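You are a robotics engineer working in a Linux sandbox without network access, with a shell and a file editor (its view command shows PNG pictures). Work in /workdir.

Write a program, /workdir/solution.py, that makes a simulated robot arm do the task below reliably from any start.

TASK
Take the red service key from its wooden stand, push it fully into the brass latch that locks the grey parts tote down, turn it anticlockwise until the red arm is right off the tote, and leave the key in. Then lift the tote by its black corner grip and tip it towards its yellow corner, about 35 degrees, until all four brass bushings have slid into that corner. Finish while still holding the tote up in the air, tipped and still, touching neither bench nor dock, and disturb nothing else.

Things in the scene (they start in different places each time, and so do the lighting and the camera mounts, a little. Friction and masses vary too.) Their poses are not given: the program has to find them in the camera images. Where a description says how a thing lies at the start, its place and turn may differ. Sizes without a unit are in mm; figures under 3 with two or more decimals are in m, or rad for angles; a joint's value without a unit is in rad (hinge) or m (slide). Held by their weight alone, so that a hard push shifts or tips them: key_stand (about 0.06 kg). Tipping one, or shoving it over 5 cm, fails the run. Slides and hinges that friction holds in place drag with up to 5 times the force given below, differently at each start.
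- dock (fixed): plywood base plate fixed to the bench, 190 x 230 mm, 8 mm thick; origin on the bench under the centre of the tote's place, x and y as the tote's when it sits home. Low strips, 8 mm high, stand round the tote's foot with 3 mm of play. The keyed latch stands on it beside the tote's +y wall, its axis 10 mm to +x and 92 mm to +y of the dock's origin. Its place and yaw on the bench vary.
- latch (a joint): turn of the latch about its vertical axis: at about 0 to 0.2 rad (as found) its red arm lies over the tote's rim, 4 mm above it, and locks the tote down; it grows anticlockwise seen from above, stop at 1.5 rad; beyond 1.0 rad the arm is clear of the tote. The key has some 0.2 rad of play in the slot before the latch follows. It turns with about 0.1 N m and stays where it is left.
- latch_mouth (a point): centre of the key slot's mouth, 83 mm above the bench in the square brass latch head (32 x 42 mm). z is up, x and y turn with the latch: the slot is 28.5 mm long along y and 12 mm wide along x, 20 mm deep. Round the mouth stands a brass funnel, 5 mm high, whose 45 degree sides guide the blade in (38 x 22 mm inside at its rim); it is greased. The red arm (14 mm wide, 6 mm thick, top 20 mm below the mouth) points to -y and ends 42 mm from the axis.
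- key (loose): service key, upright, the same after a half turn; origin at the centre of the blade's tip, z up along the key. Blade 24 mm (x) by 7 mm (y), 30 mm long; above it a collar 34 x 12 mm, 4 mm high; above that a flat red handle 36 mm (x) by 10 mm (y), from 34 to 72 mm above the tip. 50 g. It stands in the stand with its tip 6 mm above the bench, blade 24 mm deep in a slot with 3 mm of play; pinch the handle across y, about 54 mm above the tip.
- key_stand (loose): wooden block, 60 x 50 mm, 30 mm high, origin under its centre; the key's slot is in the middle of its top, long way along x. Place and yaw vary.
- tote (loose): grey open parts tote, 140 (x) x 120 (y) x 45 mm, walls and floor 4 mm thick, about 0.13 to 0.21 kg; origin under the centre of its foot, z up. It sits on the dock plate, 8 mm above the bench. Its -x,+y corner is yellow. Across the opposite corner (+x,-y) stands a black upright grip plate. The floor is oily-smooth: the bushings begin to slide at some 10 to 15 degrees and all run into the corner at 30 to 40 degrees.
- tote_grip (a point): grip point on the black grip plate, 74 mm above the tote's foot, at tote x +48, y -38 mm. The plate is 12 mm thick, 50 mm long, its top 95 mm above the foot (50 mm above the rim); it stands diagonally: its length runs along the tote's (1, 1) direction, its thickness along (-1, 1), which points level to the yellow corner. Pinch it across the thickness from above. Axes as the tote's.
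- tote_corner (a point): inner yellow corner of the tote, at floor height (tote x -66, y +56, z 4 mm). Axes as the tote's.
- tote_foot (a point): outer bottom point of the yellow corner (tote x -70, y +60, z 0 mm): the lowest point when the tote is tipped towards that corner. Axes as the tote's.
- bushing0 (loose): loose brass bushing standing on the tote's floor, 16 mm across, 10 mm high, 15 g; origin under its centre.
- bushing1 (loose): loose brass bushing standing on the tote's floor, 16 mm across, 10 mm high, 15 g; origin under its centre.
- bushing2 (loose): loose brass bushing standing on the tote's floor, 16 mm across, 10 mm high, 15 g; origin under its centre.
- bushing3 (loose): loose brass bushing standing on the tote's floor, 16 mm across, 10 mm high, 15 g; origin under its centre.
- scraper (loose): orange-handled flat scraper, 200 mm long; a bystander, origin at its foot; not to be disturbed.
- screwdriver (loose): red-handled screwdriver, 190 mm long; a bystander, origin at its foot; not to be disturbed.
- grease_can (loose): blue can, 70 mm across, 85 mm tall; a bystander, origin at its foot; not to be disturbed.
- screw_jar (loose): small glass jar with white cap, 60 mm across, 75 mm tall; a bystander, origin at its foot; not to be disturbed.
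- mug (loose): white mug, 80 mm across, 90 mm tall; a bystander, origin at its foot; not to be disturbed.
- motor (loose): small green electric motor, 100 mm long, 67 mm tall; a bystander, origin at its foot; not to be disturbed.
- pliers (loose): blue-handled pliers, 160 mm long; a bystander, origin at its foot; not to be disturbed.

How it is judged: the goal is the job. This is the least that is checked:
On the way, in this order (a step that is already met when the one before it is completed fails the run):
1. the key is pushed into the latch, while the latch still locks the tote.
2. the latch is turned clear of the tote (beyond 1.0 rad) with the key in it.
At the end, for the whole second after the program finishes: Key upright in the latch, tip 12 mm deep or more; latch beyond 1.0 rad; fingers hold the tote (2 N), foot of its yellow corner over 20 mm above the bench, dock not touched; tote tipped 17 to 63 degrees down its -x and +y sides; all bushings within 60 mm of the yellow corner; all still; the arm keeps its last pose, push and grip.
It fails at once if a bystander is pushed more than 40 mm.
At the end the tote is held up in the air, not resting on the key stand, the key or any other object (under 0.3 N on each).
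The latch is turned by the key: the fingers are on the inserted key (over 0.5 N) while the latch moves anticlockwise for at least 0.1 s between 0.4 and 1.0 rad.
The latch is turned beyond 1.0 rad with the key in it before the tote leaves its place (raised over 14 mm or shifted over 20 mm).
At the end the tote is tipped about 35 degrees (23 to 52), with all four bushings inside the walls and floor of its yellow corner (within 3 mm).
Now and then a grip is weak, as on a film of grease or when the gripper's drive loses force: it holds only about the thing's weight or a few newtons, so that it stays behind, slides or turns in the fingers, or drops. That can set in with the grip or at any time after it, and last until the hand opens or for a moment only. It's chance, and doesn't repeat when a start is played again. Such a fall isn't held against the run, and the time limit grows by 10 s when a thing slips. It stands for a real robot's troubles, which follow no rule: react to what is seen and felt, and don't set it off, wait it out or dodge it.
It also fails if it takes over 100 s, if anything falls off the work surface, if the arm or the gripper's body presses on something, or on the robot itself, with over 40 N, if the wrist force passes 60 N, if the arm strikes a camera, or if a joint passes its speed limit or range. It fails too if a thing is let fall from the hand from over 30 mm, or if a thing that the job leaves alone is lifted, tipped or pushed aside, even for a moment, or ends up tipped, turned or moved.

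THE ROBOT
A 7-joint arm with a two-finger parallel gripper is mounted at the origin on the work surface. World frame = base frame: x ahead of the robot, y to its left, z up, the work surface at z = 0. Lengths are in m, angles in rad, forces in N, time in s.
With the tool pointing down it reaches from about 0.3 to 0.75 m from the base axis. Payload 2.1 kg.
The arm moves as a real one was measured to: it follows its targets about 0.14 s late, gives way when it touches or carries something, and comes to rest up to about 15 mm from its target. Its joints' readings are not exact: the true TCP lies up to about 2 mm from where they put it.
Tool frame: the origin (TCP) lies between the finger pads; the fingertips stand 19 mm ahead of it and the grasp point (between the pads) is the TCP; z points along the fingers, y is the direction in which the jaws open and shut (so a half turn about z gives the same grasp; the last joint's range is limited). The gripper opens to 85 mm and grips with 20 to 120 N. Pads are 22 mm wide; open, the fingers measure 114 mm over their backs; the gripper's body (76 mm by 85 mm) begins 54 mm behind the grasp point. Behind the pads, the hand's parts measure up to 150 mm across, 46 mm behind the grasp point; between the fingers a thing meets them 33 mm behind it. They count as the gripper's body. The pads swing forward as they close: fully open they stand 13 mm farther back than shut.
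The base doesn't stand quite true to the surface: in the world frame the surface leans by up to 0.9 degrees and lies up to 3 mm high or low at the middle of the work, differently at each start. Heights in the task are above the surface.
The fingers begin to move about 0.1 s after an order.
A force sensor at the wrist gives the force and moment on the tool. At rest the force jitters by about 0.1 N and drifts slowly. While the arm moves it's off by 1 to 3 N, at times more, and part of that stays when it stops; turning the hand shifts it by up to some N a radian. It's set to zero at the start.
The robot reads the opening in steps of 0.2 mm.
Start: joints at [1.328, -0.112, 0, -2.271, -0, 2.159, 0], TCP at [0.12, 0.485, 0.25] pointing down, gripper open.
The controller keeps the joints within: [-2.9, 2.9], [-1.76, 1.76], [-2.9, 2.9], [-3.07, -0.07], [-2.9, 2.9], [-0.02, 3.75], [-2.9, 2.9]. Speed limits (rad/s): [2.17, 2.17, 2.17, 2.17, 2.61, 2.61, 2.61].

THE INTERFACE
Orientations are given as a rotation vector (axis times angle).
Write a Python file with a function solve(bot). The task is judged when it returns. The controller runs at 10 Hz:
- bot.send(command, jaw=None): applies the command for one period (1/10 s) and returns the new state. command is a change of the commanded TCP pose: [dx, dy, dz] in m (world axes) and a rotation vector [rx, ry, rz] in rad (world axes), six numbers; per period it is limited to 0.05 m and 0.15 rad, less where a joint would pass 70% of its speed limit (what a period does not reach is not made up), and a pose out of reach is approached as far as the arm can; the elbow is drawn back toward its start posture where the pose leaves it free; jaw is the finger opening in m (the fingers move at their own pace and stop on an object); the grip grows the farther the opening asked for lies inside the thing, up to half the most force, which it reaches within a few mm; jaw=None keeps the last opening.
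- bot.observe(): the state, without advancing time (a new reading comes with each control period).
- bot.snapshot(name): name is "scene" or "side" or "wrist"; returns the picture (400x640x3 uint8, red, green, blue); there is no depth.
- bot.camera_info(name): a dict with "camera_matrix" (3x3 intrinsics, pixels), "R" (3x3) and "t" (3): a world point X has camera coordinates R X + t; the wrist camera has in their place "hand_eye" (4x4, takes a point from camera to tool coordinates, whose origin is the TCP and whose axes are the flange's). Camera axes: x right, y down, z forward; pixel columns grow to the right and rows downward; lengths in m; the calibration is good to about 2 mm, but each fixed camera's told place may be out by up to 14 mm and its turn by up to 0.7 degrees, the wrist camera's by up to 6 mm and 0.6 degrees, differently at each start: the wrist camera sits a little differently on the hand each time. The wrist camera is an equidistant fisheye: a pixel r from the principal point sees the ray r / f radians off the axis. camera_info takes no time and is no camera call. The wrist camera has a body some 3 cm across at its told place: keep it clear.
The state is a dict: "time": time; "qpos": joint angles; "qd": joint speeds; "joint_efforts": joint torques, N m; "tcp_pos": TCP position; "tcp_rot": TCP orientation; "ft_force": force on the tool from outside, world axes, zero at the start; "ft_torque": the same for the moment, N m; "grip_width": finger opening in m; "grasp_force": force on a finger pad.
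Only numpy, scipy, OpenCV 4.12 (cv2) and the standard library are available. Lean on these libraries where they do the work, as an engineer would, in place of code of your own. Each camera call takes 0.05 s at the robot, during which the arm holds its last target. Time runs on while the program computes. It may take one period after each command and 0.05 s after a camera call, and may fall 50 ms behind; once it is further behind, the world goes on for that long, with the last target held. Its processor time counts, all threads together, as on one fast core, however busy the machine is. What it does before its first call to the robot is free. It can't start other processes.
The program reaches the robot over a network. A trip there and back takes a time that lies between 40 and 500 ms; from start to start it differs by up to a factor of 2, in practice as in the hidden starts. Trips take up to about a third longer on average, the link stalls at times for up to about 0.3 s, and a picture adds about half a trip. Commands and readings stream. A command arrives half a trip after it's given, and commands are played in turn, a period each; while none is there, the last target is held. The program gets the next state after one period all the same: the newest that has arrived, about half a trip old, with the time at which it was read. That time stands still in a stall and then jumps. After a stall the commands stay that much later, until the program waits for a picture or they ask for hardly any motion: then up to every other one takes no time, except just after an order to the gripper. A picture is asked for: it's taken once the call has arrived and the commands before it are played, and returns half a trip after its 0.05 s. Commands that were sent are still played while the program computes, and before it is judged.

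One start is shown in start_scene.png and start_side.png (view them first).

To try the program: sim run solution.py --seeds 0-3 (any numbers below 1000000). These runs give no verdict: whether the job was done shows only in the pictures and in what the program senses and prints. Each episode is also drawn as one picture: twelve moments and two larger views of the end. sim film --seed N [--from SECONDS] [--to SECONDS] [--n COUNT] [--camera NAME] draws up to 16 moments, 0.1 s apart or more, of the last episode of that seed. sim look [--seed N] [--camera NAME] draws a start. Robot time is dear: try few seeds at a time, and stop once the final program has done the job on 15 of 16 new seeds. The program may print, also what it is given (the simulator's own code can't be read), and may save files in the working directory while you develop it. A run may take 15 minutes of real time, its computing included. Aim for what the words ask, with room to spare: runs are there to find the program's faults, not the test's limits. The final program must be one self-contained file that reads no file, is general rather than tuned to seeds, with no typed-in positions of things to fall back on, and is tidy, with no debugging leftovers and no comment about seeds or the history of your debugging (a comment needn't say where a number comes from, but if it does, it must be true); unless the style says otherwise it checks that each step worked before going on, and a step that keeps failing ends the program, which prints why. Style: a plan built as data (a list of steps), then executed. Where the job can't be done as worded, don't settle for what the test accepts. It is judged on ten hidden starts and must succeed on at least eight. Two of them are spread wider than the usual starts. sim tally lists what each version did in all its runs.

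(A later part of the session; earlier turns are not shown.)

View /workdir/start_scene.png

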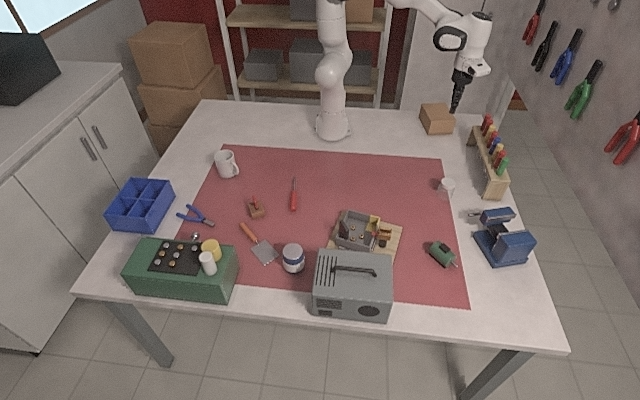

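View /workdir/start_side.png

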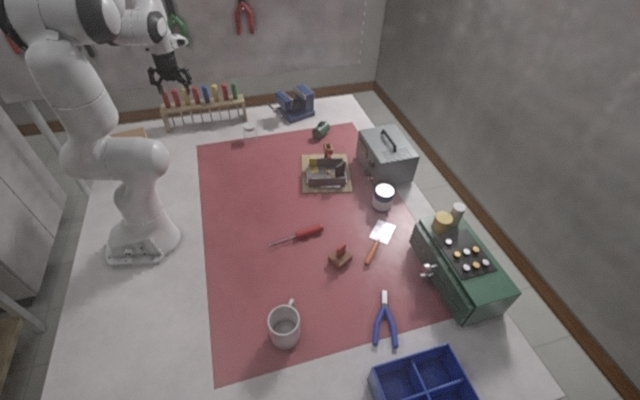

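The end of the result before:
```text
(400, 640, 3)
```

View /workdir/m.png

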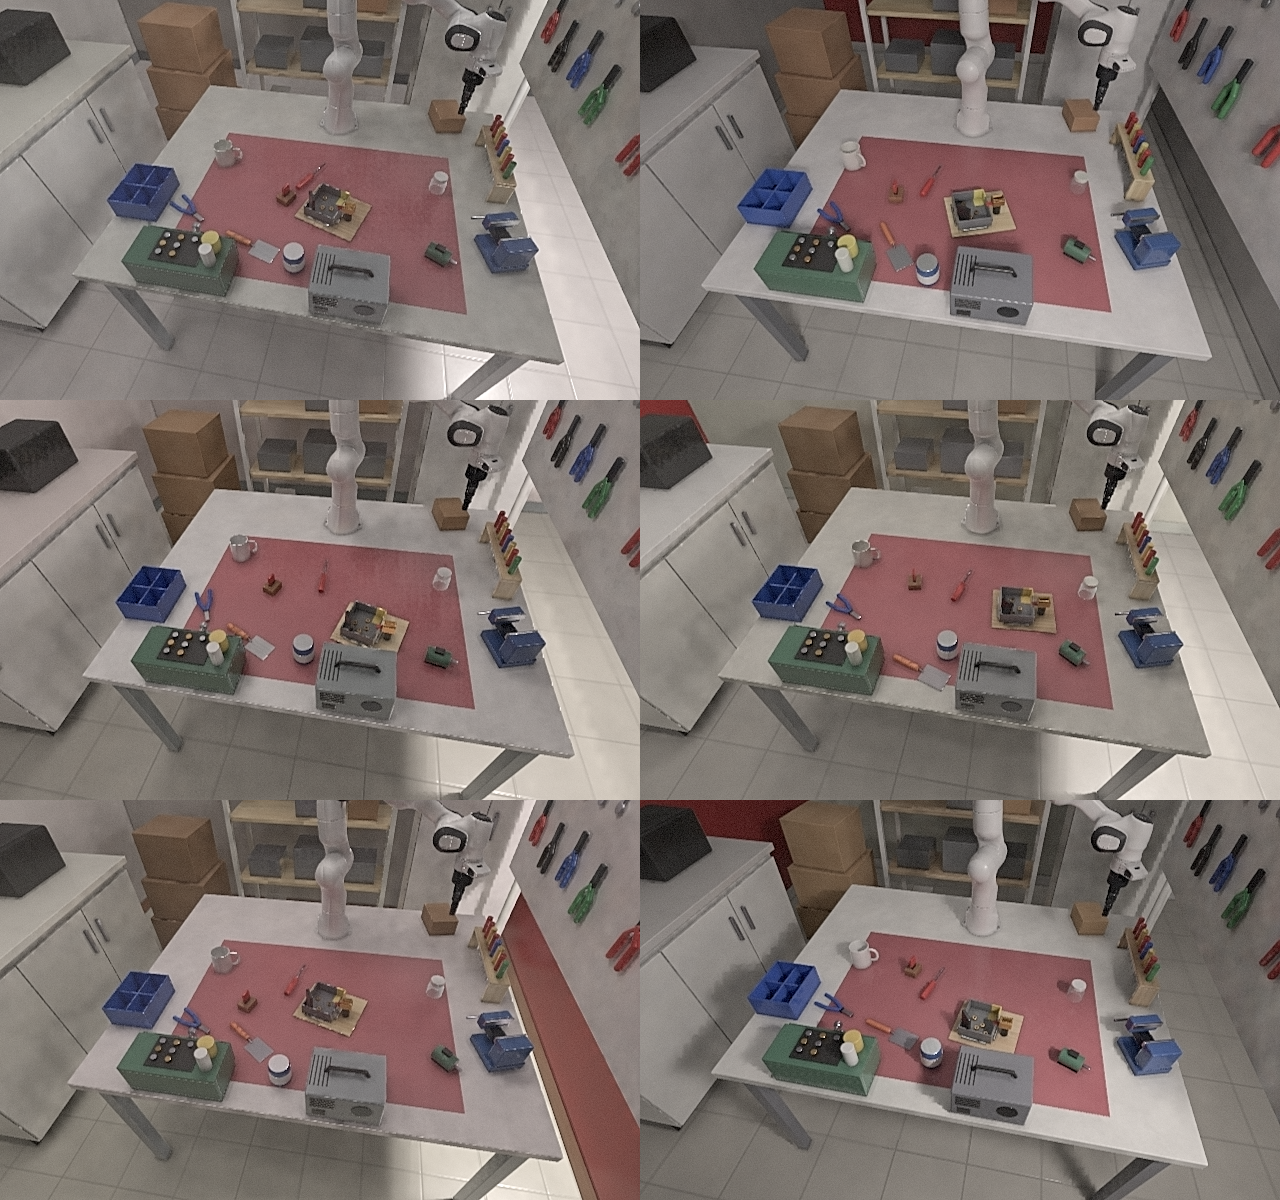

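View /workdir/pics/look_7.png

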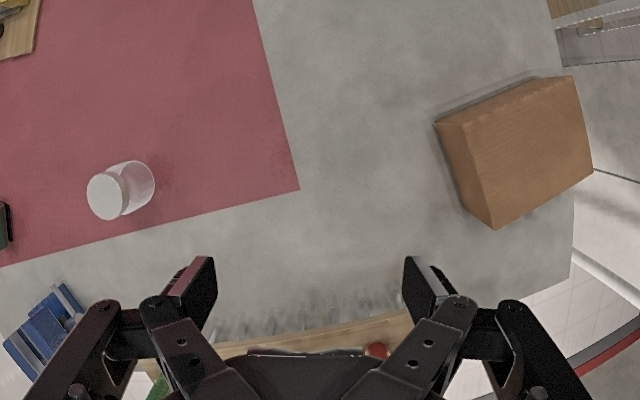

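```bash
cd /workdir; mkdir -p data; cat > probe0.py <<'E'
import numpy as np, pickle
def solve(bot):
    np.set_printoptions(precision=4,suppress=True)
    s=bot.observe(); print(s)
    for n in ("scene","side","wrist"): print(n,bot.camera_info(n))
    for n in ("scene","side","wrist"):
        bot.snapshot(n); print(bot.observe()["time"])
E
sim run probe0.py --seeds 0
```

```text
seed 0: ran (3.07 s)
  peaks (forces smoothed over 0.04 s; joint_speed as a share of its limit): {'wrist_N': 0.03, 'joint_speed': 0.0}
  printed:
    {'time': 0.0, 'qpos': array([ 1.328 , -0.1112, -0.0012, -2.2702, -0.    ,  2.1591,  0.    ]), 'qd': array([-0.0021, -0.0009, -0.0017, -0.0002,  0.0008,  0.0032,  0.0005]), 'joint_efforts': array([  0.0564, -26.3737,   0.039 ,  22.3943,   0.5705,   2.4533,
            -0.0151]), 'tcp_pos': array([0.1208, 0.4854, 0.2504]), 'tcp_rot': array([-2.4752, -1.9345,  0.0001]), 'ft_force': array([0., 0., 0.]), 'ft_torque': array([-0.003 , -0.0019, -0.0045]), 'grasp_force': 0.0, 'grip_width': 0.08541}
    scene {'camera_matrix': array([[349.3953,   0.    , 313.3102],
           [  0.    , 349.3953, 195.0186],
           [  0.    ,   0.    ,   1.    ]]), 'R': array([[-0.1718,  0.9849,  0.0204],
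           [ 0.7185,  0.1394, -0.6814],
           [-0.674 , -0.1024, -0.7316]]), 't': array([ 0.1096, -0.3111,  1.6873])}
    side {'camera_matrix': array([[338.8777,   0.    , 319.4715],
           [  0.    , 338.8777, 203.2763],
           [  0.    ,   0.    ,   1.    ]]), 'R': array([[ 0.9563, -0.2923, -0.0038],
           [-0.2102, -0.6786, -0.7037],
           [ 0.2031,  0.6738, -0.7105]]), 't': array([-0.5186,  0.1376,  1.1101])}
    wrist {'camera_matrix': array([[324.458 ,   0.    , 317.5912],
           [  0.    , 324.458 , 199.2623],
           [  0.    ,   0.    ,   1.    ]]), 'hand_eye': array([[ 0.0003,  0.9641,  0.2657, -0.0676],
           [-1.    ,  0.0003, -0.    , -0.0055],
           [-0.0001, -0.2657,  0.9641, -0.123 ],
           [ 0.    ,  0.    ,  0.    ,  1.    ]])}
    0.4
    1.025
    1.5667
1 run
```

```bash
cd /workdir; cat > probe1.py <<'E'
import numpy as np, pickle, cv2
from scipy.spatial.transform import Rotation as Ro
def down(yaw): return Ro.from_euler('z',yaw)*Ro.from_euler('x',np.pi)
def solve(bot):
    np.set_printoptions(precision=4,suppress=True)
    log=[];shots=[]
    s=bot.observe(); P=[s['tcp_pos'].copy(),Ro.from_rotvec(s['tcp_rot'])]
    info={n:bot.camera_info(n) for n in ("scene","side","wrist")}
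    def send(p,r,jaw=None):
        s=bot.send(np.r_[p-P[0],(r*P[1].inv()).as_rotvec()],jaw); P[0]=p;P[1]=r
        log.append((p,r.as_rotvec(),s)); return s
    def move(p,r,v=0.3,w=0.9,hold=8,jaw=None):
        p0,r0=P; p=np.array(p); d=(r*r0.inv()).as_rotvec()
        n=int(max(np.linalg.norm(p-p0)/v,np.linalg.norm(d)/w)*15)+3
        for i in range(1,n+1):
            u=i/n;u=u*u*(3-2*u); send(p0+u*(p-p0),Ro.from_rotvec(u*d)*r0,jaw)
        for i in range(hold): s=send(p,r,jaw)
        print(s['time'],s['tcp_pos']-p,(Ro.from_rotvec(s['tcp_rot'])*r.inv()).as_rotvec(),s['ft_force'],s['qpos'])
    def shot(n):
        im=bot.snapshot(n); shots.append((n,im,bot.observe()))
    def ground(px,z):
        c=info['scene'];d=c['R'].T@np.linalg.inv(c['camera_matrix'])@np.r_[px,1];o=-c['R'].T@c['t']
        return o+d*(z-o[2])/d[2]
    shot('scene');shot('side')
    k=ground((286,195),0.03);d=ground((333,210),0.02);print(k,d)
    move([0.5,0,0.36],down(0));shot('wrist')
    move([d[0],d[1],0.2],down(0.5));shot('wrist')
    move([d[0],d[1]+0.07,0.17],down(-1.5));shot('wrist')
    move([k[0],k[1],0.14],down(-0.5));shot('wrist')
    move([k[0],k[1],0.14],down(0.5),jaw=0.04);shot('wrist')
    move([k[0]+0.003,k[1],0.14],down(0.5),jaw=0.01);shot('wrist')
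    move([k[0]+0.003,k[1]+0.003,0.14],down(0.5),jaw=0.0);shot('wrist')
    pickle.dump((info,log,shots),open('data/p1.pkl','wb'))
E
sim run probe1.py --seeds 0; python3 -c "
import pickle,cv2,numpy as np
info,log,shots=pickle.load(open('data/p1.pkl','rb'))
I=[s[1][...,::-1] for s in shots[1:]]
cv2.imwrite('m.png',np.vstack([np.hstack(I[i:i+2]) for i in (0,2,4,6)]))"
```

View /workdir/m.png

```text
seed 0: ran (25.17 s)
  peaks (forces smoothed over 0.04 s; joint_speed as a share of its limit): {'wrist_N': 1.42, 'joint_speed': 0.46}
  printed:
    [ 0.4874 -0.1341  0.03  ] [0.5201 0.0543 0.02  ]
    5.2083 [-0.0033 -0.0001 -0.0042] [-0.0109 -0.0093 -0.0034] [ 0.4513 -1.2727 -0.2537] [ 0.3676 -0.2196 -0.3334 -2.0976 -0.0873  1.8974  0.0724]
    7.8333 [-0.001  -0.0004 -0.0036] [-0.0198  0.0088 -0.0065] [ 0.8275 -0.033  -0.0467] [ 0.2691  0.0299 -0.1593 -2.2512 -0.0182  2.2697 -0.372 ]
    12.9 [-0.0034 -0.0064  0.0001] [-0.0125  0.0037  0.0201] [ 0.1109 -1.8821 -0.0562] [ 0.258   0.0902 -0.03   -2.2513 -0.012   2.3351  1.7164]
    16.225 [ 0.0003 -0.0006  0.0004] [-0.0126  0.0128 -0.0065] [ 0.7742 -1.3797 -0.1967] [-0.095   0.0839 -0.1691 -2.3525 -0.0021  2.426   0.2444]
    19.5833 [ 0.0011  0.002  -0.0001] [-0.0027  0.0102 -0.0101] [ 0.7426 -0.1995 -0.252 ] [-0.2166  0.0838 -0.0456 -2.3525 -0.0021  2.4271 -0.7504]
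    21.3333 [-0.0014  0.0028  0.    ] [-0.0023  0.0087 -0.0078] [ 0.6275 -0.19   -0.0074] [-0.2246  0.0838 -0.0361 -2.3525 -0.0021  2.4284 -0.7512]
    23.05 [-0.0007  0.0024  0.    ] [-0.0016  0.0085 -0.0029] [ 0.6013 -0.2771  0.049 ] [-0.2276  0.0838 -0.0281 -2.3525 -0.0021  2.4284 -0.7511]
seed 0 drawn, picture: /workdir/pics/film_2_0.png
1 run
```

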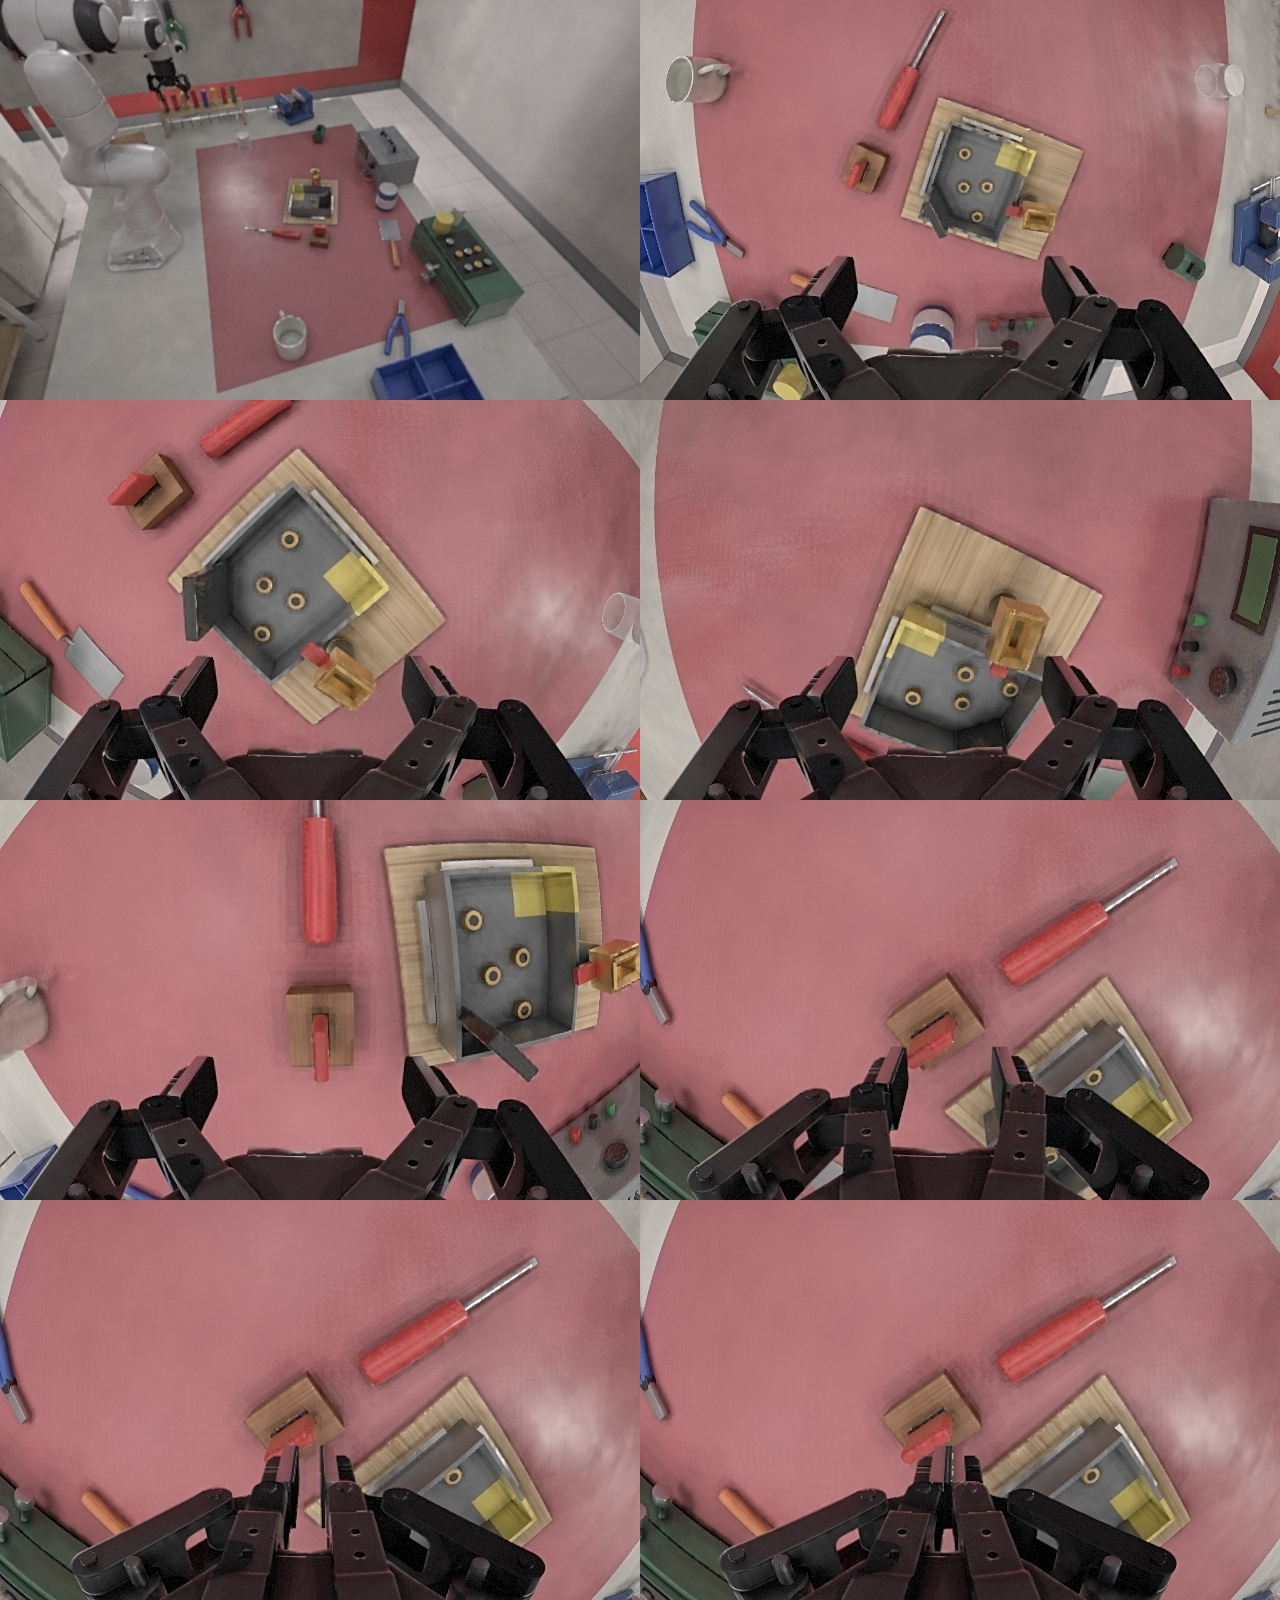

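```bash
cd /workdir; python3 -c "
import pickle,cv2,numpy as np
info,log,shots=pickle.load(open('data/p1.pkl','rb'))
I=[s[1][...,::-1] for s in shots]
def c(i,x,y,w=200,h=160):return cv2.resize(I[i][y:y+h,x:x+w],(800,640),interpolation=cv2.INTER_CUBIC)
cv2.imwrite('m.png',np.vstack([np.hstack([c(3,150,40,350,280),c(4,240,150)]),np.hstack([c(5,230,150),c(6,200,150)])]))
from scipy.spatial.transform import Rotation as Ro
np.set_printoptions(precision=4,suppress=True,linewidth=200)
for p,r,s in log[:110]: print(round(s['time'],3),p,s['tcp_pos'],(Ro.from_rotvec(s['tcp_rot'])*Ro.from_rotvec(r).inv()).as_rotvec(),s['ft_force'].round(1))
for p,r,s in log[-45:]: print(round(s['time'],3),s['grip_width'],s['grasp_force'])
"
```

View /workdir/m.png

```text
1.125 [0.1218 0.4841 0.2506] [0.1208 0.4854 0.2504] [0.0001 0.     0.0034] [-0.  -0.1  0. ]
1.192 [0.1246 0.4805 0.2515] [0.1209 0.4854 0.2504] [ 0.     -0.      0.0132] [-0.  -0.1  0.1]
1.333 [0.1292 0.4747 0.2528] [0.1208 0.4854 0.2504] [ 0.0001 -0.      0.0292] [-0. -0.  0.]
1.425 [0.1353 0.4668 0.2546] [0.1208 0.4854 0.2504] [0.0001 0.0001 0.0507] [ 0.  0. -0.]
1.525 [0.143  0.457  0.2568] [0.121  0.4853 0.2504] [0.0001 0.     0.0773] [-0.2  0.1  0.1]
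1.575 [0.1521 0.4453 0.2594] [0.1214 0.4852 0.2503] [-0.      0.0001  0.1083] [-0.5  0.2 -0. ]
1.675 [0.1624 0.4321 0.2624] [0.1232 0.4847 0.2502] [-0.      0.0006  0.1407] [-0.4  0.3 -0.2]
1.75 [0.1739 0.4174 0.2657] [0.1257 0.4835 0.2496] [-0.001   0.0016  0.1753] [-0.4  1.  -0.5]
1.85 [0.1865 0.4013 0.2693] [0.1309 0.4805 0.2485] [-0.0031  0.0036  0.2072] [-0.   0.4 -0.6]
2.025 [0.1999 0.3841 0.2732] [0.1449 0.4682 0.249 ] [-0.0069  0.0083  0.2147] [ 0.5  1.  -1.1]
2.125 [0.2142 0.3658 0.2774] [0.1547 0.4575 0.2517] [-0.0071  0.0117  0.233 ] [-1.2  0.9 -0.3]
2.233 [0.2292 0.3467 0.2817] [0.1662 0.4434 0.2558] [-0.0056  0.0158  0.2456] [-0.5  1.1  0.2]
2.292 [0.2447 0.3268 0.2862] [0.173  0.4349 0.2583] [-0.0046  0.017   0.2769] [0.7 1.2 0.4]
2.392 [0.2607 0.3063 0.2908] [0.1857 0.4189 0.2626] [-0.004   0.0178  0.2906] [-0.9 -0.5 -0.8]
2.475 [0.2771 0.2853 0.2955] [0.197  0.4045 0.2663] [-0.0036  0.018   0.3101] [-1.   0.9 -0.2]
2.608 [0.2937 0.2641 0.3003] [0.2164 0.3799 0.2721] [-0.0035  0.0182  0.3034] [-0.3 -0.3 -0.7]
2.708 [0.3104 0.2427 0.3052] [0.2318 0.3602 0.2766] [-0.0031  0.0184  0.3103] [-0.2  1.4 -1.6]
2.767 [0.3271 0.2213 0.31  ] [0.241  0.3483 0.2793] [-0.0024  0.0184  0.3379] [ 1.6  2.3 -1.8]
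2.933 [0.3437 0.2001 0.3148] [0.2679 0.3133 0.2873] [-0.0009  0.0181  0.3041] [0.5 1.1 0.2]
3.0 [0.3601 0.1791 0.3195] [0.2789 0.2988 0.2906] [0.0002 0.0178 0.3237] [-0.9 -2.3  0.7]
3.067 [0.3761 0.1586 0.3242] [0.2899 0.2843 0.2939] [0.0016 0.0172 0.3415] [0.3 1.  0.2]
3.167 [0.3916 0.1387 0.3287] [0.3063 0.2622 0.2985] [0.0039 0.016  0.3383] [-0.2 -0.2 -0.9]
3.267 [0.4066 0.1195 0.333 ] [0.3219 0.2397 0.3018] [0.0066 0.0144 0.3324] [ 1.  -0.4  1.1]
3.408 [0.4209 0.1013 0.3371] [0.3429 0.2081 0.306 ] [0.01   0.0121 0.2992] [-0.9 -0.9  0.4]
3.533 [0.4344 0.084  0.341 ] [0.3585 0.1853 0.3107] [0.014  0.0097 0.2834] [ 1.8 -0.5 -2. ]
3.633 [0.4469 0.068  0.3446] [0.3684 0.1704 0.3151] [0.017  0.0059 0.2869] [-0.7 -0.1 -2.4]
3.717 [0.4584 0.0532 0.348 ] [0.3776 0.1561 0.32  ] [0.0203 0.0011 0.2886] [-0.3 -0.7 -0.4]
3.767 [0.4687 0.04   0.351 ] [0.3838 0.1467 0.3231] [ 0.0227 -0.0023  0.2989] [ 0.7 -1.   0.6]
3.908 [0.4778 0.0284 0.3536] [0.4025 0.1188 0.3316] [ 0.0277 -0.0099  0.2529] [ 1.6 -0.6 -0.8]
4.025 [0.4855 0.0186 0.3558] [0.4184 0.0966 0.3369] [ 0.0258 -0.0142  0.2193] [-0.   0.6  0.3]
4.125 [0.4917 0.0107 0.3576] [0.4316 0.0791 0.3406] [ 0.0201 -0.0164  0.1943] [ 0.9 -2.8 -0.6]
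4.2 [0.4962 0.0048 0.3589] [0.441  0.0667 0.3429] [ 0.0141 -0.0172  0.1785] [ 1.9 -2.   1. ]
4.333 [0.499  0.0012 0.3597] [0.4565 0.0465 0.3465] [ 0.0022 -0.0175  0.1379] [ 0.1 -1.  -0.2]
4.425 [0.5  0.   0.36] [0.4657 0.0348 0.3488] [-0.0025 -0.0168  0.1093] [-0.1 -1.  -0.5]
4.467 [0.5  0.   0.36] [0.4695 0.0301 0.3497] [-0.0037 -0.0163  0.0957] [ 0.9  0.2 -1. ]
4.567 [0.5  0.   0.36] [0.4778 0.0201 0.3518] [-0.0057 -0.0152  0.0662] [ 1.6 -0.6 -0.8]
4.717 [0.5  0.   0.36] [0.4875 0.0084 0.354 ] [-0.0069 -0.0134  0.0314] [ 0.7 -1.6  0.3]
4.775 [0.5  0.   0.36] [0.4903 0.0049 0.3545] [-0.0072 -0.0125  0.0208] [ 0.4 -2.   0. ]
4.9 [0.5  0.   0.36] [0.4945 0.0002 0.3554] [-0.0082 -0.0112  0.0052] [ 1.2 -1.5  0. ]
5.008 [0.5  0.   0.36] [ 0.4963 -0.001   0.3557] [-0.0093 -0.0102 -0.0008] [ 0.9 -1.2 -0.4]
5.108 [0.5  0.   0.36] [ 0.4967 -0.0007  0.3557] [-0.0103 -0.0096 -0.0026] [ 0.3 -1.  -0.4]
5.208 [0.5  0.   0.36] [ 0.4967 -0.0001  0.3558] [-0.0109 -0.0093 -0.0034] [ 0.5 -1.3 -0.3]
5.942 [0.5005 0.0013 0.3563] [ 0.4964 -0.0002  0.3561] [-0.0128 -0.0089 -0.0183] [ 0.8 -1.  -0.3]
6.125 [0.5017 0.0047 0.3461] [ 0.4964 -0.0002  0.3561] [-0.0126 -0.0091 -0.0502] [ 0.7 -0.9 -0.2]
6.242 [0.5037 0.0099 0.3308] [ 0.4964 -0.0002  0.3561] [-0.0125 -0.0094 -0.0978] [ 0.6 -0.8 -0.3]
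6.283 [0.506  0.0163 0.3119] [ 0.4964 -0.0002  0.3561] [-0.0122 -0.0097 -0.1568] [ 0.6 -0.9 -0.3]
6.375 [0.5087 0.0235 0.2909] [0.4964 0.     0.3559] [-0.0117 -0.0097 -0.2203] [ 0.9 -1.1 -0.2]
6.542 [0.5114 0.0309 0.2691] [0.4971 0.0026 0.3522] [-0.0117 -0.0046 -0.2605] [-0.4 -2.2  0.9]
6.633 [0.514  0.038  0.2481] [0.4998 0.0063 0.3446] [-0.0112 -0.0051 -0.2927] [ 0.3 -1.4  1. ]
6.717 [0.5164 0.0444 0.2292] [0.5027 0.0109 0.3328] [-0.011  -0.006  -0.3123] [ 2.1 -1.5  1.5]
6.792 [0.5183 0.0496 0.2139] [0.5045 0.0149 0.3203] [-0.0133 -0.0032 -0.3291] [ 0.3 -1.7 -0.2]
6.917 [0.5196 0.0531 0.2037] [0.5072 0.0214 0.2992] [-0.016   0.0006 -0.3063] [-0.8 -0.3  0.4]
7.025 [0.5201 0.0543 0.2   ] [0.5094 0.0262 0.2838] [-0.0166  0.0014 -0.2699] [ 0.8 -1.8  0.6]
7.125 [0.5201 0.0543 0.2   ] [0.5119 0.032  0.2674] [-0.0144 -0.0013 -0.2119] [-0.1  0.1  2.2]
7.25 [0.5201 0.0543 0.2   ] [0.5143 0.0402 0.2436] [-0.0138 -0.0017 -0.1375] [ 0.   0.1 -1.4]
7.3 [0.5201 0.0543 0.2   ] [0.5151 0.0434 0.234 ] [-0.0143 -0.0007 -0.1101] [ 0.4 -0.7 -0.9]
7.4 [0.5201 0.0543 0.2   ] [0.5165 0.0489 0.2167] [-0.016   0.0024 -0.0631] [0.2 0.3 0.7]
7.525 [0.5201 0.0543 0.2   ] [0.518  0.0535 0.202 ] [-0.0186  0.0071 -0.0253] [ 1.   0.6 -1.1]
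7.608 [0.5201 0.0543 0.2   ] [0.5186 0.0547 0.1974] [-0.0199  0.0091 -0.0138] [ 0.8  0.  -1.4]
7.708 [0.5201 0.0543 0.2   ] [0.5188 0.0547 0.1963] [-0.0201  0.0097 -0.0082] [0.6 0.2 0.1]
7.833 [0.5201 0.0543 0.2   ] [0.5191 0.0539 0.1964] [-0.0198  0.0088 -0.0065] [ 0.8 -0.  -0. ]
8.608 [0.5201 0.0545 0.1999] [0.5192 0.0536 0.1963] [-0.0189  0.0088 -0.0012] [ 0.7 -0.3  0. ]
8.708 [0.5201 0.055  0.1997] [0.5192 0.0537 0.1963] [-0.0189  0.009   0.0122] [ 0.8 -0.4  0. ]
8.792 [0.5201 0.0557 0.1994] [0.5192 0.0537 0.1963] [-0.0188  0.0091  0.0337] [ 0.8 -0.3 -0. ]
8.9 [0.5201 0.0567 0.199 ] [0.5192 0.0537 0.1963] [-0.0186  0.0094  0.0629] [ 0.7 -0.3 -0.1]
9.0 [0.5201 0.058  0.1984] [0.5192 0.0537 0.1963] [-0.0185  0.0098  0.0995] [ 0.7 -0.3  0. ]
9.1 [0.5201 0.0595 0.1978] [0.5192 0.0537 0.1963] [-0.0181  0.0101  0.1424] [ 0.6 -0.3 -0. ]
9.15 [0.5201 0.0612 0.197 ] [0.5192 0.0537 0.1963] [-0.0174  0.0106  0.1912] [ 0.8 -0.3  0.1]
9.25 [0.5201 0.0632 0.1962] [0.5192 0.054  0.1963] [-0.0151  0.0109  0.2441] [ 0.6 -0.4  0.2]
9.4 [0.5201 0.0653 0.1953] [0.5193 0.0544 0.1963] [-0.0133  0.0107  0.281 ] [ 0.1 -0.6  0.4]
9.45 [0.5201 0.0675 0.1943] [0.5193 0.0548 0.1964] [-0.0129  0.0108  0.3321] [ 0.5 -0.5  0.3]
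9.592 [0.5201 0.0699 0.1933] [0.5192 0.0568 0.1964] [-0.0127  0.0104  0.3515] [ 1.4 -0.9  0.5]
9.692 [0.5201 0.0725 0.1922] [0.5191 0.0586 0.1964] [-0.0125  0.0101  0.3803] [ 1.  -1.1 -0.1]
9.8 [0.5201 0.0751 0.1911] [0.519  0.0608 0.1965] [-0.0123  0.0095  0.4017] [ 0.7 -0.6  0.2]
9.908 [0.5201 0.0779 0.1899] [0.5189 0.0631 0.1965] [-0.0122  0.0089  0.419 ] [ 0.3 -0.2 -0.4]
10.008 [0.5201 0.0807 0.1887] [0.5189 0.0653 0.1964] [-0.0121  0.0083  0.4377] [-0.2 -0.  -1.3]
10.108 [0.5201 0.0835 0.1875] [0.5189 0.0675 0.1958] [-0.0121  0.008   0.4535] [ 1.2 -1.1 -0.1]
10.142 [0.5201 0.0864 0.1862] [0.5189 0.0683 0.1955] [-0.012   0.0083  0.5134] [ 1.3 -0.1 -1.1]
10.233 [0.5201 0.0893 0.185 ] [0.5189 0.0705 0.1944] [-0.012   0.0084  0.5316] [-0.5 -0.1  0. ]
10.383 [0.5201 0.0922 0.1838] [0.5189 0.0741 0.1925] [-0.0122  0.0082  0.5026] [ 0.6 -1.  -0.6]
10.508 [0.5201 0.0951 0.1825] [0.5189 0.0771 0.1908] [-0.0123  0.0082  0.4871] [ 0.8 -1.9  0.4]
10.608 [0.5201 0.098  0.1813] [0.5189 0.0796 0.1895] [-0.0123  0.0081  0.4882] [ 1.1 -2.2 -0. ]
10.708 [0.5201 0.1008 0.1801] [0.5189 0.082  0.1882] [-0.0123  0.008   0.4863] [ 1.  -2.1  1.1]
10.792 [0.5201 0.1035 0.1789] [0.5189 0.084  0.1872] [-0.0122  0.008   0.4952] [-1.  -2.9  0.5]
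10.867 [0.5201 0.1062 0.1778] [0.5188 0.0858 0.1863] [-0.0121  0.0079  0.5084] [-0.5 -2.3 -0.2]
10.967 [0.5201 0.1087 0.1767] [0.5188 0.0882 0.185 ] [-0.0121  0.0078  0.4974] [ 1.2 -1.3 -0.5]
11.075 [0.5201 0.1111 0.1757] [0.5188 0.0907 0.1836] [-0.012   0.0074  0.4765] [ 0.4 -1.6 -1.1]
11.15 [0.5201 0.1134 0.1747] [0.5187 0.0924 0.1825] [-0.012   0.0074  0.4799] [-0.4 -1.6 -0.6]
11.233 [0.5201 0.1155 0.1738] [0.5187 0.0943 0.1815] [-0.012   0.0073  0.4727] [-0.1 -0.9  0.1]
11.383 [0.5201 0.1174 0.173 ] [0.5185 0.0982 0.1796] [-0.0122  0.0067  0.4104] [ 0.1 -2.3 -0.1]
11.517 [0.5201 0.1191 0.1722] [0.5182 0.1017 0.178 ] [-0.0123  0.0062  0.3605] [ 0.1 -2.2 -1. ]
11.592 [0.5201 0.1207 0.1716] [0.518  0.1036 0.1772] [-0.0124  0.0061  0.3503] [-0.2 -1.5  0.1]
11.692 [0.5201 0.1219 0.171 ] [0.5178 0.1059 0.176 ] [-0.0125  0.0059  0.319 ] [ 0.  -3.1  0.8]
11.808 [0.5201 0.123  0.1706] [0.5176 0.1083 0.1749] [-0.0127  0.0054  0.2746] [-0.2 -2.4  0.1]
11.9 [0.5201 0.1237 0.1703] [0.5175 0.1101 0.174 ] [-0.0128  0.0051  0.2426] [ 0.8 -2.5 -0.1]
12.0 [0.5201 0.1242 0.1701] [0.5173 0.1119 0.1732] [-0.0128  0.0047  0.2027] [ 0.3 -2.8 -0.8]
12.092 [0.5201 0.1243 0.17  ] [0.5172 0.1133 0.1724] [-0.0129  0.0045  0.1636] [ 0.5 -1.9 -0.3]
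12.2 [0.5201 0.1243 0.17  ] [0.517  0.1148 0.1717] [-0.0129  0.0042  0.1187] [ 0.1 -2.5  0.4]
12.308 [0.5201 0.1243 0.17  ] [0.5169 0.1159 0.1711] [-0.0129  0.0039  0.0819] [-0.1 -1.9 -0.1]
12.408 [0.5201 0.1243 0.17  ] [0.5168 0.1168 0.1707] [-0.0128  0.0037  0.0555] [-0.8 -1.6 -0.4]
12.508 [0.5201 0.1243 0.17  ] [0.5168 0.1173 0.1703] [-0.0128  0.0037  0.0371] [-0.  -1.4 -0.3]
12.583 [0.5201 0.1243 0.17  ] [0.5168 0.1176 0.1702] [-0.0127  0.0035  0.0286] [ 0.1 -1.7 -0.2]
12.683 [0.5201 0.1243 0.17  ] [0.5167 0.1177 0.1701] [-0.0125  0.0035  0.023 ] [-0.1 -2.1 -0.2]
12.775 [0.5201 0.1243 0.17  ] [0.5167 0.1178 0.1701] [-0.0125  0.0036  0.021 ] [-0.  -1.8 -0.1]
12.9 [0.5201 0.1243 0.17  ] [0.5167 0.1179 0.1701] [-0.0125  0.0037  0.0201] [ 0.1 -1.9 -0.1]
13.675 [0.5198 0.1223 0.1698] [0.5165 0.1187 0.1701] [-0.0123  0.0036  0.012 ] [-0.2 -2.   0. ]
13.783 [0.5191 0.1163 0.1691] [0.5165 0.1187 0.1701] [-0.0124  0.0034 -0.0109] [-0.2 -2.   0. ]
13.9 [0.5179 0.107  0.168 ] [0.5165 0.1187 0.1701] [-0.0125  0.0032 -0.0469] [-0.2 -2.1  0.1]
14.0 [0.5163 0.0948 0.1666] [0.5165 0.1188 0.1701] [-0.0125  0.0029 -0.0943] [-0.2 -2.   0. ]
14.1 [0.5145 0.0801 0.1649] [0.5165 0.1187 0.1701] [-0.0126  0.0026 -0.1513] [-0.3 -2.   0.1]
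17.433 0.07884000000000001 0.0
17.508 0.068547 0.0
17.642 0.049056 0.0
17.742 0.040077 0.0
17.842 0.040077 0.0
17.933 0.040077 0.0
18.008 0.040077 0.0
18.083 0.040077 0.0
18.233 0.040077 0.0
18.342 0.040077 0.0
18.375 0.040077 0.0
18.467 0.040077 0.0
18.567 0.040077 0.0
18.733 0.040077 0.0
18.833 0.040077 0.0
18.875 0.040077 0.0
18.975 0.040077 0.0
19.108 0.040077 0.0
19.217 0.040077 0.0
19.333 0.040077 0.0
19.433 0.040077 0.0
19.533 0.040077 0.0
19.583 0.040077 0.0
20.283 0.040077 0.0
20.433 0.040077 0.0
20.525 0.040077 0.0
20.633 0.040077 0.0
20.725 0.032850000000000004 0.0
20.808 0.020367 0.0
20.942 0.010074 0.0
21.017 0.010074 0.0
21.117 0.010074 0.0
21.242 0.010074 0.0
21.333 0.010074 0.0
22.017 0.010074 0.0
22.117 0.010074 0.0
22.15 0.010074 0.0
22.35 0.010074 0.0
22.442 0.004161 0.0
22.45 0.002847 0.0
22.55 0.0 0.0
22.725 0.0 0.0
22.817 0.0 0.0
22.933 0.0 0.0
23.05 0.0 0.0
```

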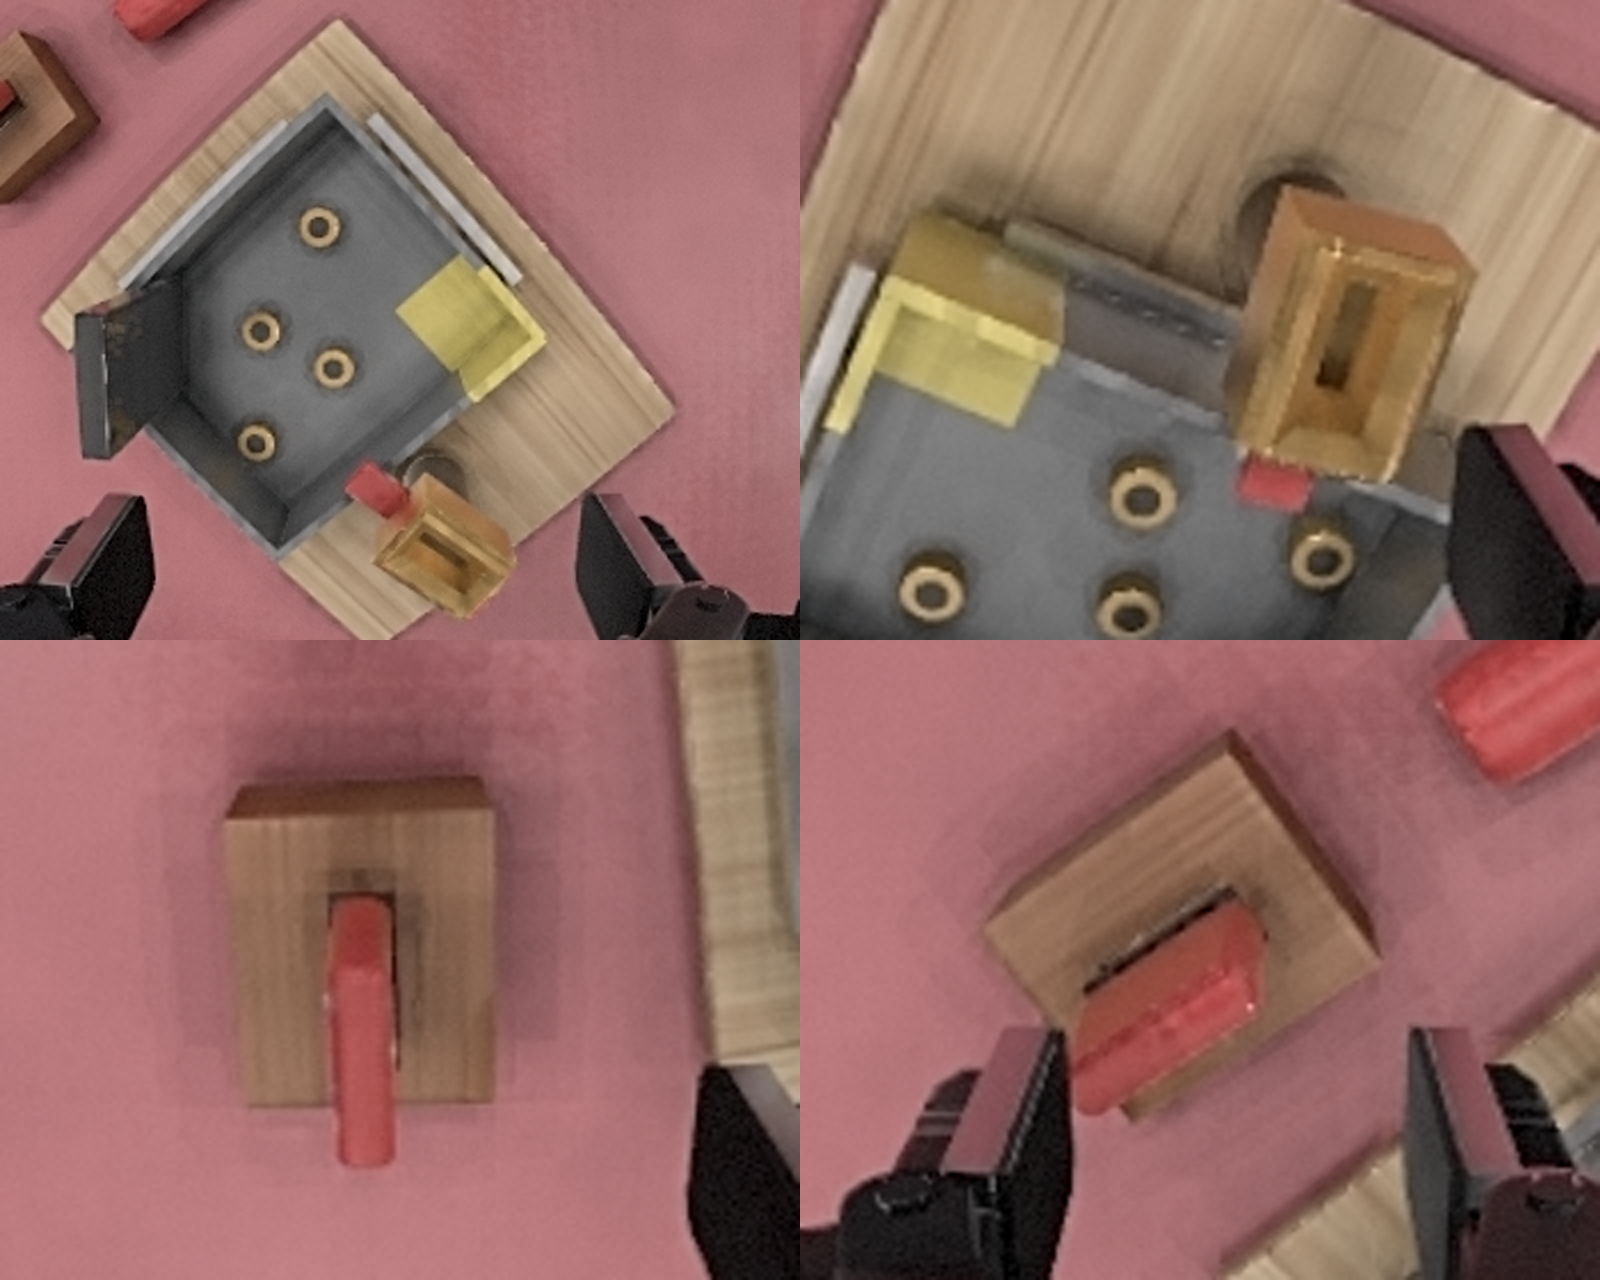

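```bash
cd /workdir; cat > geo.py <<'E'
import pickle,cv2,numpy as np
from scipy.spatial.transform import Rotation as Ro
np.set_printoptions(precision=4,suppress=True,linewidth=200)
info,log,shots=pickle.load(open('data/p1.pkl','rb'))
K=info['wrist']['camera_matrix'];H=info['wrist']['hand_eye']
def T(s):
    M=np.eye(4);M[:3,:3]=Ro.from_rotvec(s['tcp_rot']).as_matrix();M[:3,3]=s['tcp_pos'];return M
def proj(P,C):
    q=(P-C[:3,3])@C[:3,:3];r=np.hypot(q[...,0],q[...,1]);th=np.arctan2(r,q[...,2])
    return q[...,:2]*(th/r*K[0,0])[...,None]+K[:2,2]
out=[]
for i,z in ((2,0.008),(3,0.008),(3,0.053),(4,0.088)):
    C=T(shots[i][2])@H
    g=np.mgrid[-0.15:0.15:0.0005,-0.15:0.15:0.0005].transpose(1,2,0)
    yaw=-0.42;R=Ro.from_euler('z',yaw).as_matrix()
    P=np.dstack([g,np.full(g.shape[:2],z)])@R.T+[0.51,0.045,0]
    uv=proj(P,C).astype('f');im=cv2.remap(shots[i][1][...,::-1].copy(),uv,None,cv2.INTER_CUBIC)
    for k in range(0,600,100):im[k,::4]=255;im[::4,k]=255
    out.append(im)
cv2.imwrite('m.png',np.vstack([np.hstack(out[:2]),np.hstack(out[2:])]))
im=shots[5][1][...,::-1]
cv2.imwrite('m2.png',np.vstack([cv2.resize(shots[k][1][235:345,130:500,::-1],None,fx=4,fy=4,interpolation=cv2.INTER_CUBIC) for k in (5,6,7)]))
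for k,w,z in((5,0.085,0.006),(6,0.04,0.016),(7,0.01,0.019)):
  print((proj(np.array([[x,y*w/2,z-dz] for y in(-1,1) for x,dz in((-.011,0),(.011,0),(-.011,.0375))]),H)-[130,235])*4)
E
python3 geo.py
```

View /workdir/m.png

View /workdir/m2.png

```text
[[1085.3281   40.4257]
 [1066.6104  211.1477]
 [1186.5991  213.1451]
 [ 323.0829   38.0378]
 [ 346.4137  206.8793]
 [ 199.1611  205.1059]]
[[876.0894   9.426 ]
 [869.545  175.0862]
 [913.626  166.6387]
 [531.8275   8.5705]
 [543.2068 173.395 ]
 [467.9052 163.5309]]
[[746.5254   0.3365]
 [746.7755 164.1999]
 [745.4427 152.3545]
 [661.5811   0.1413]
 [666.1697 163.8001]
 [635.573  151.6284]]
```

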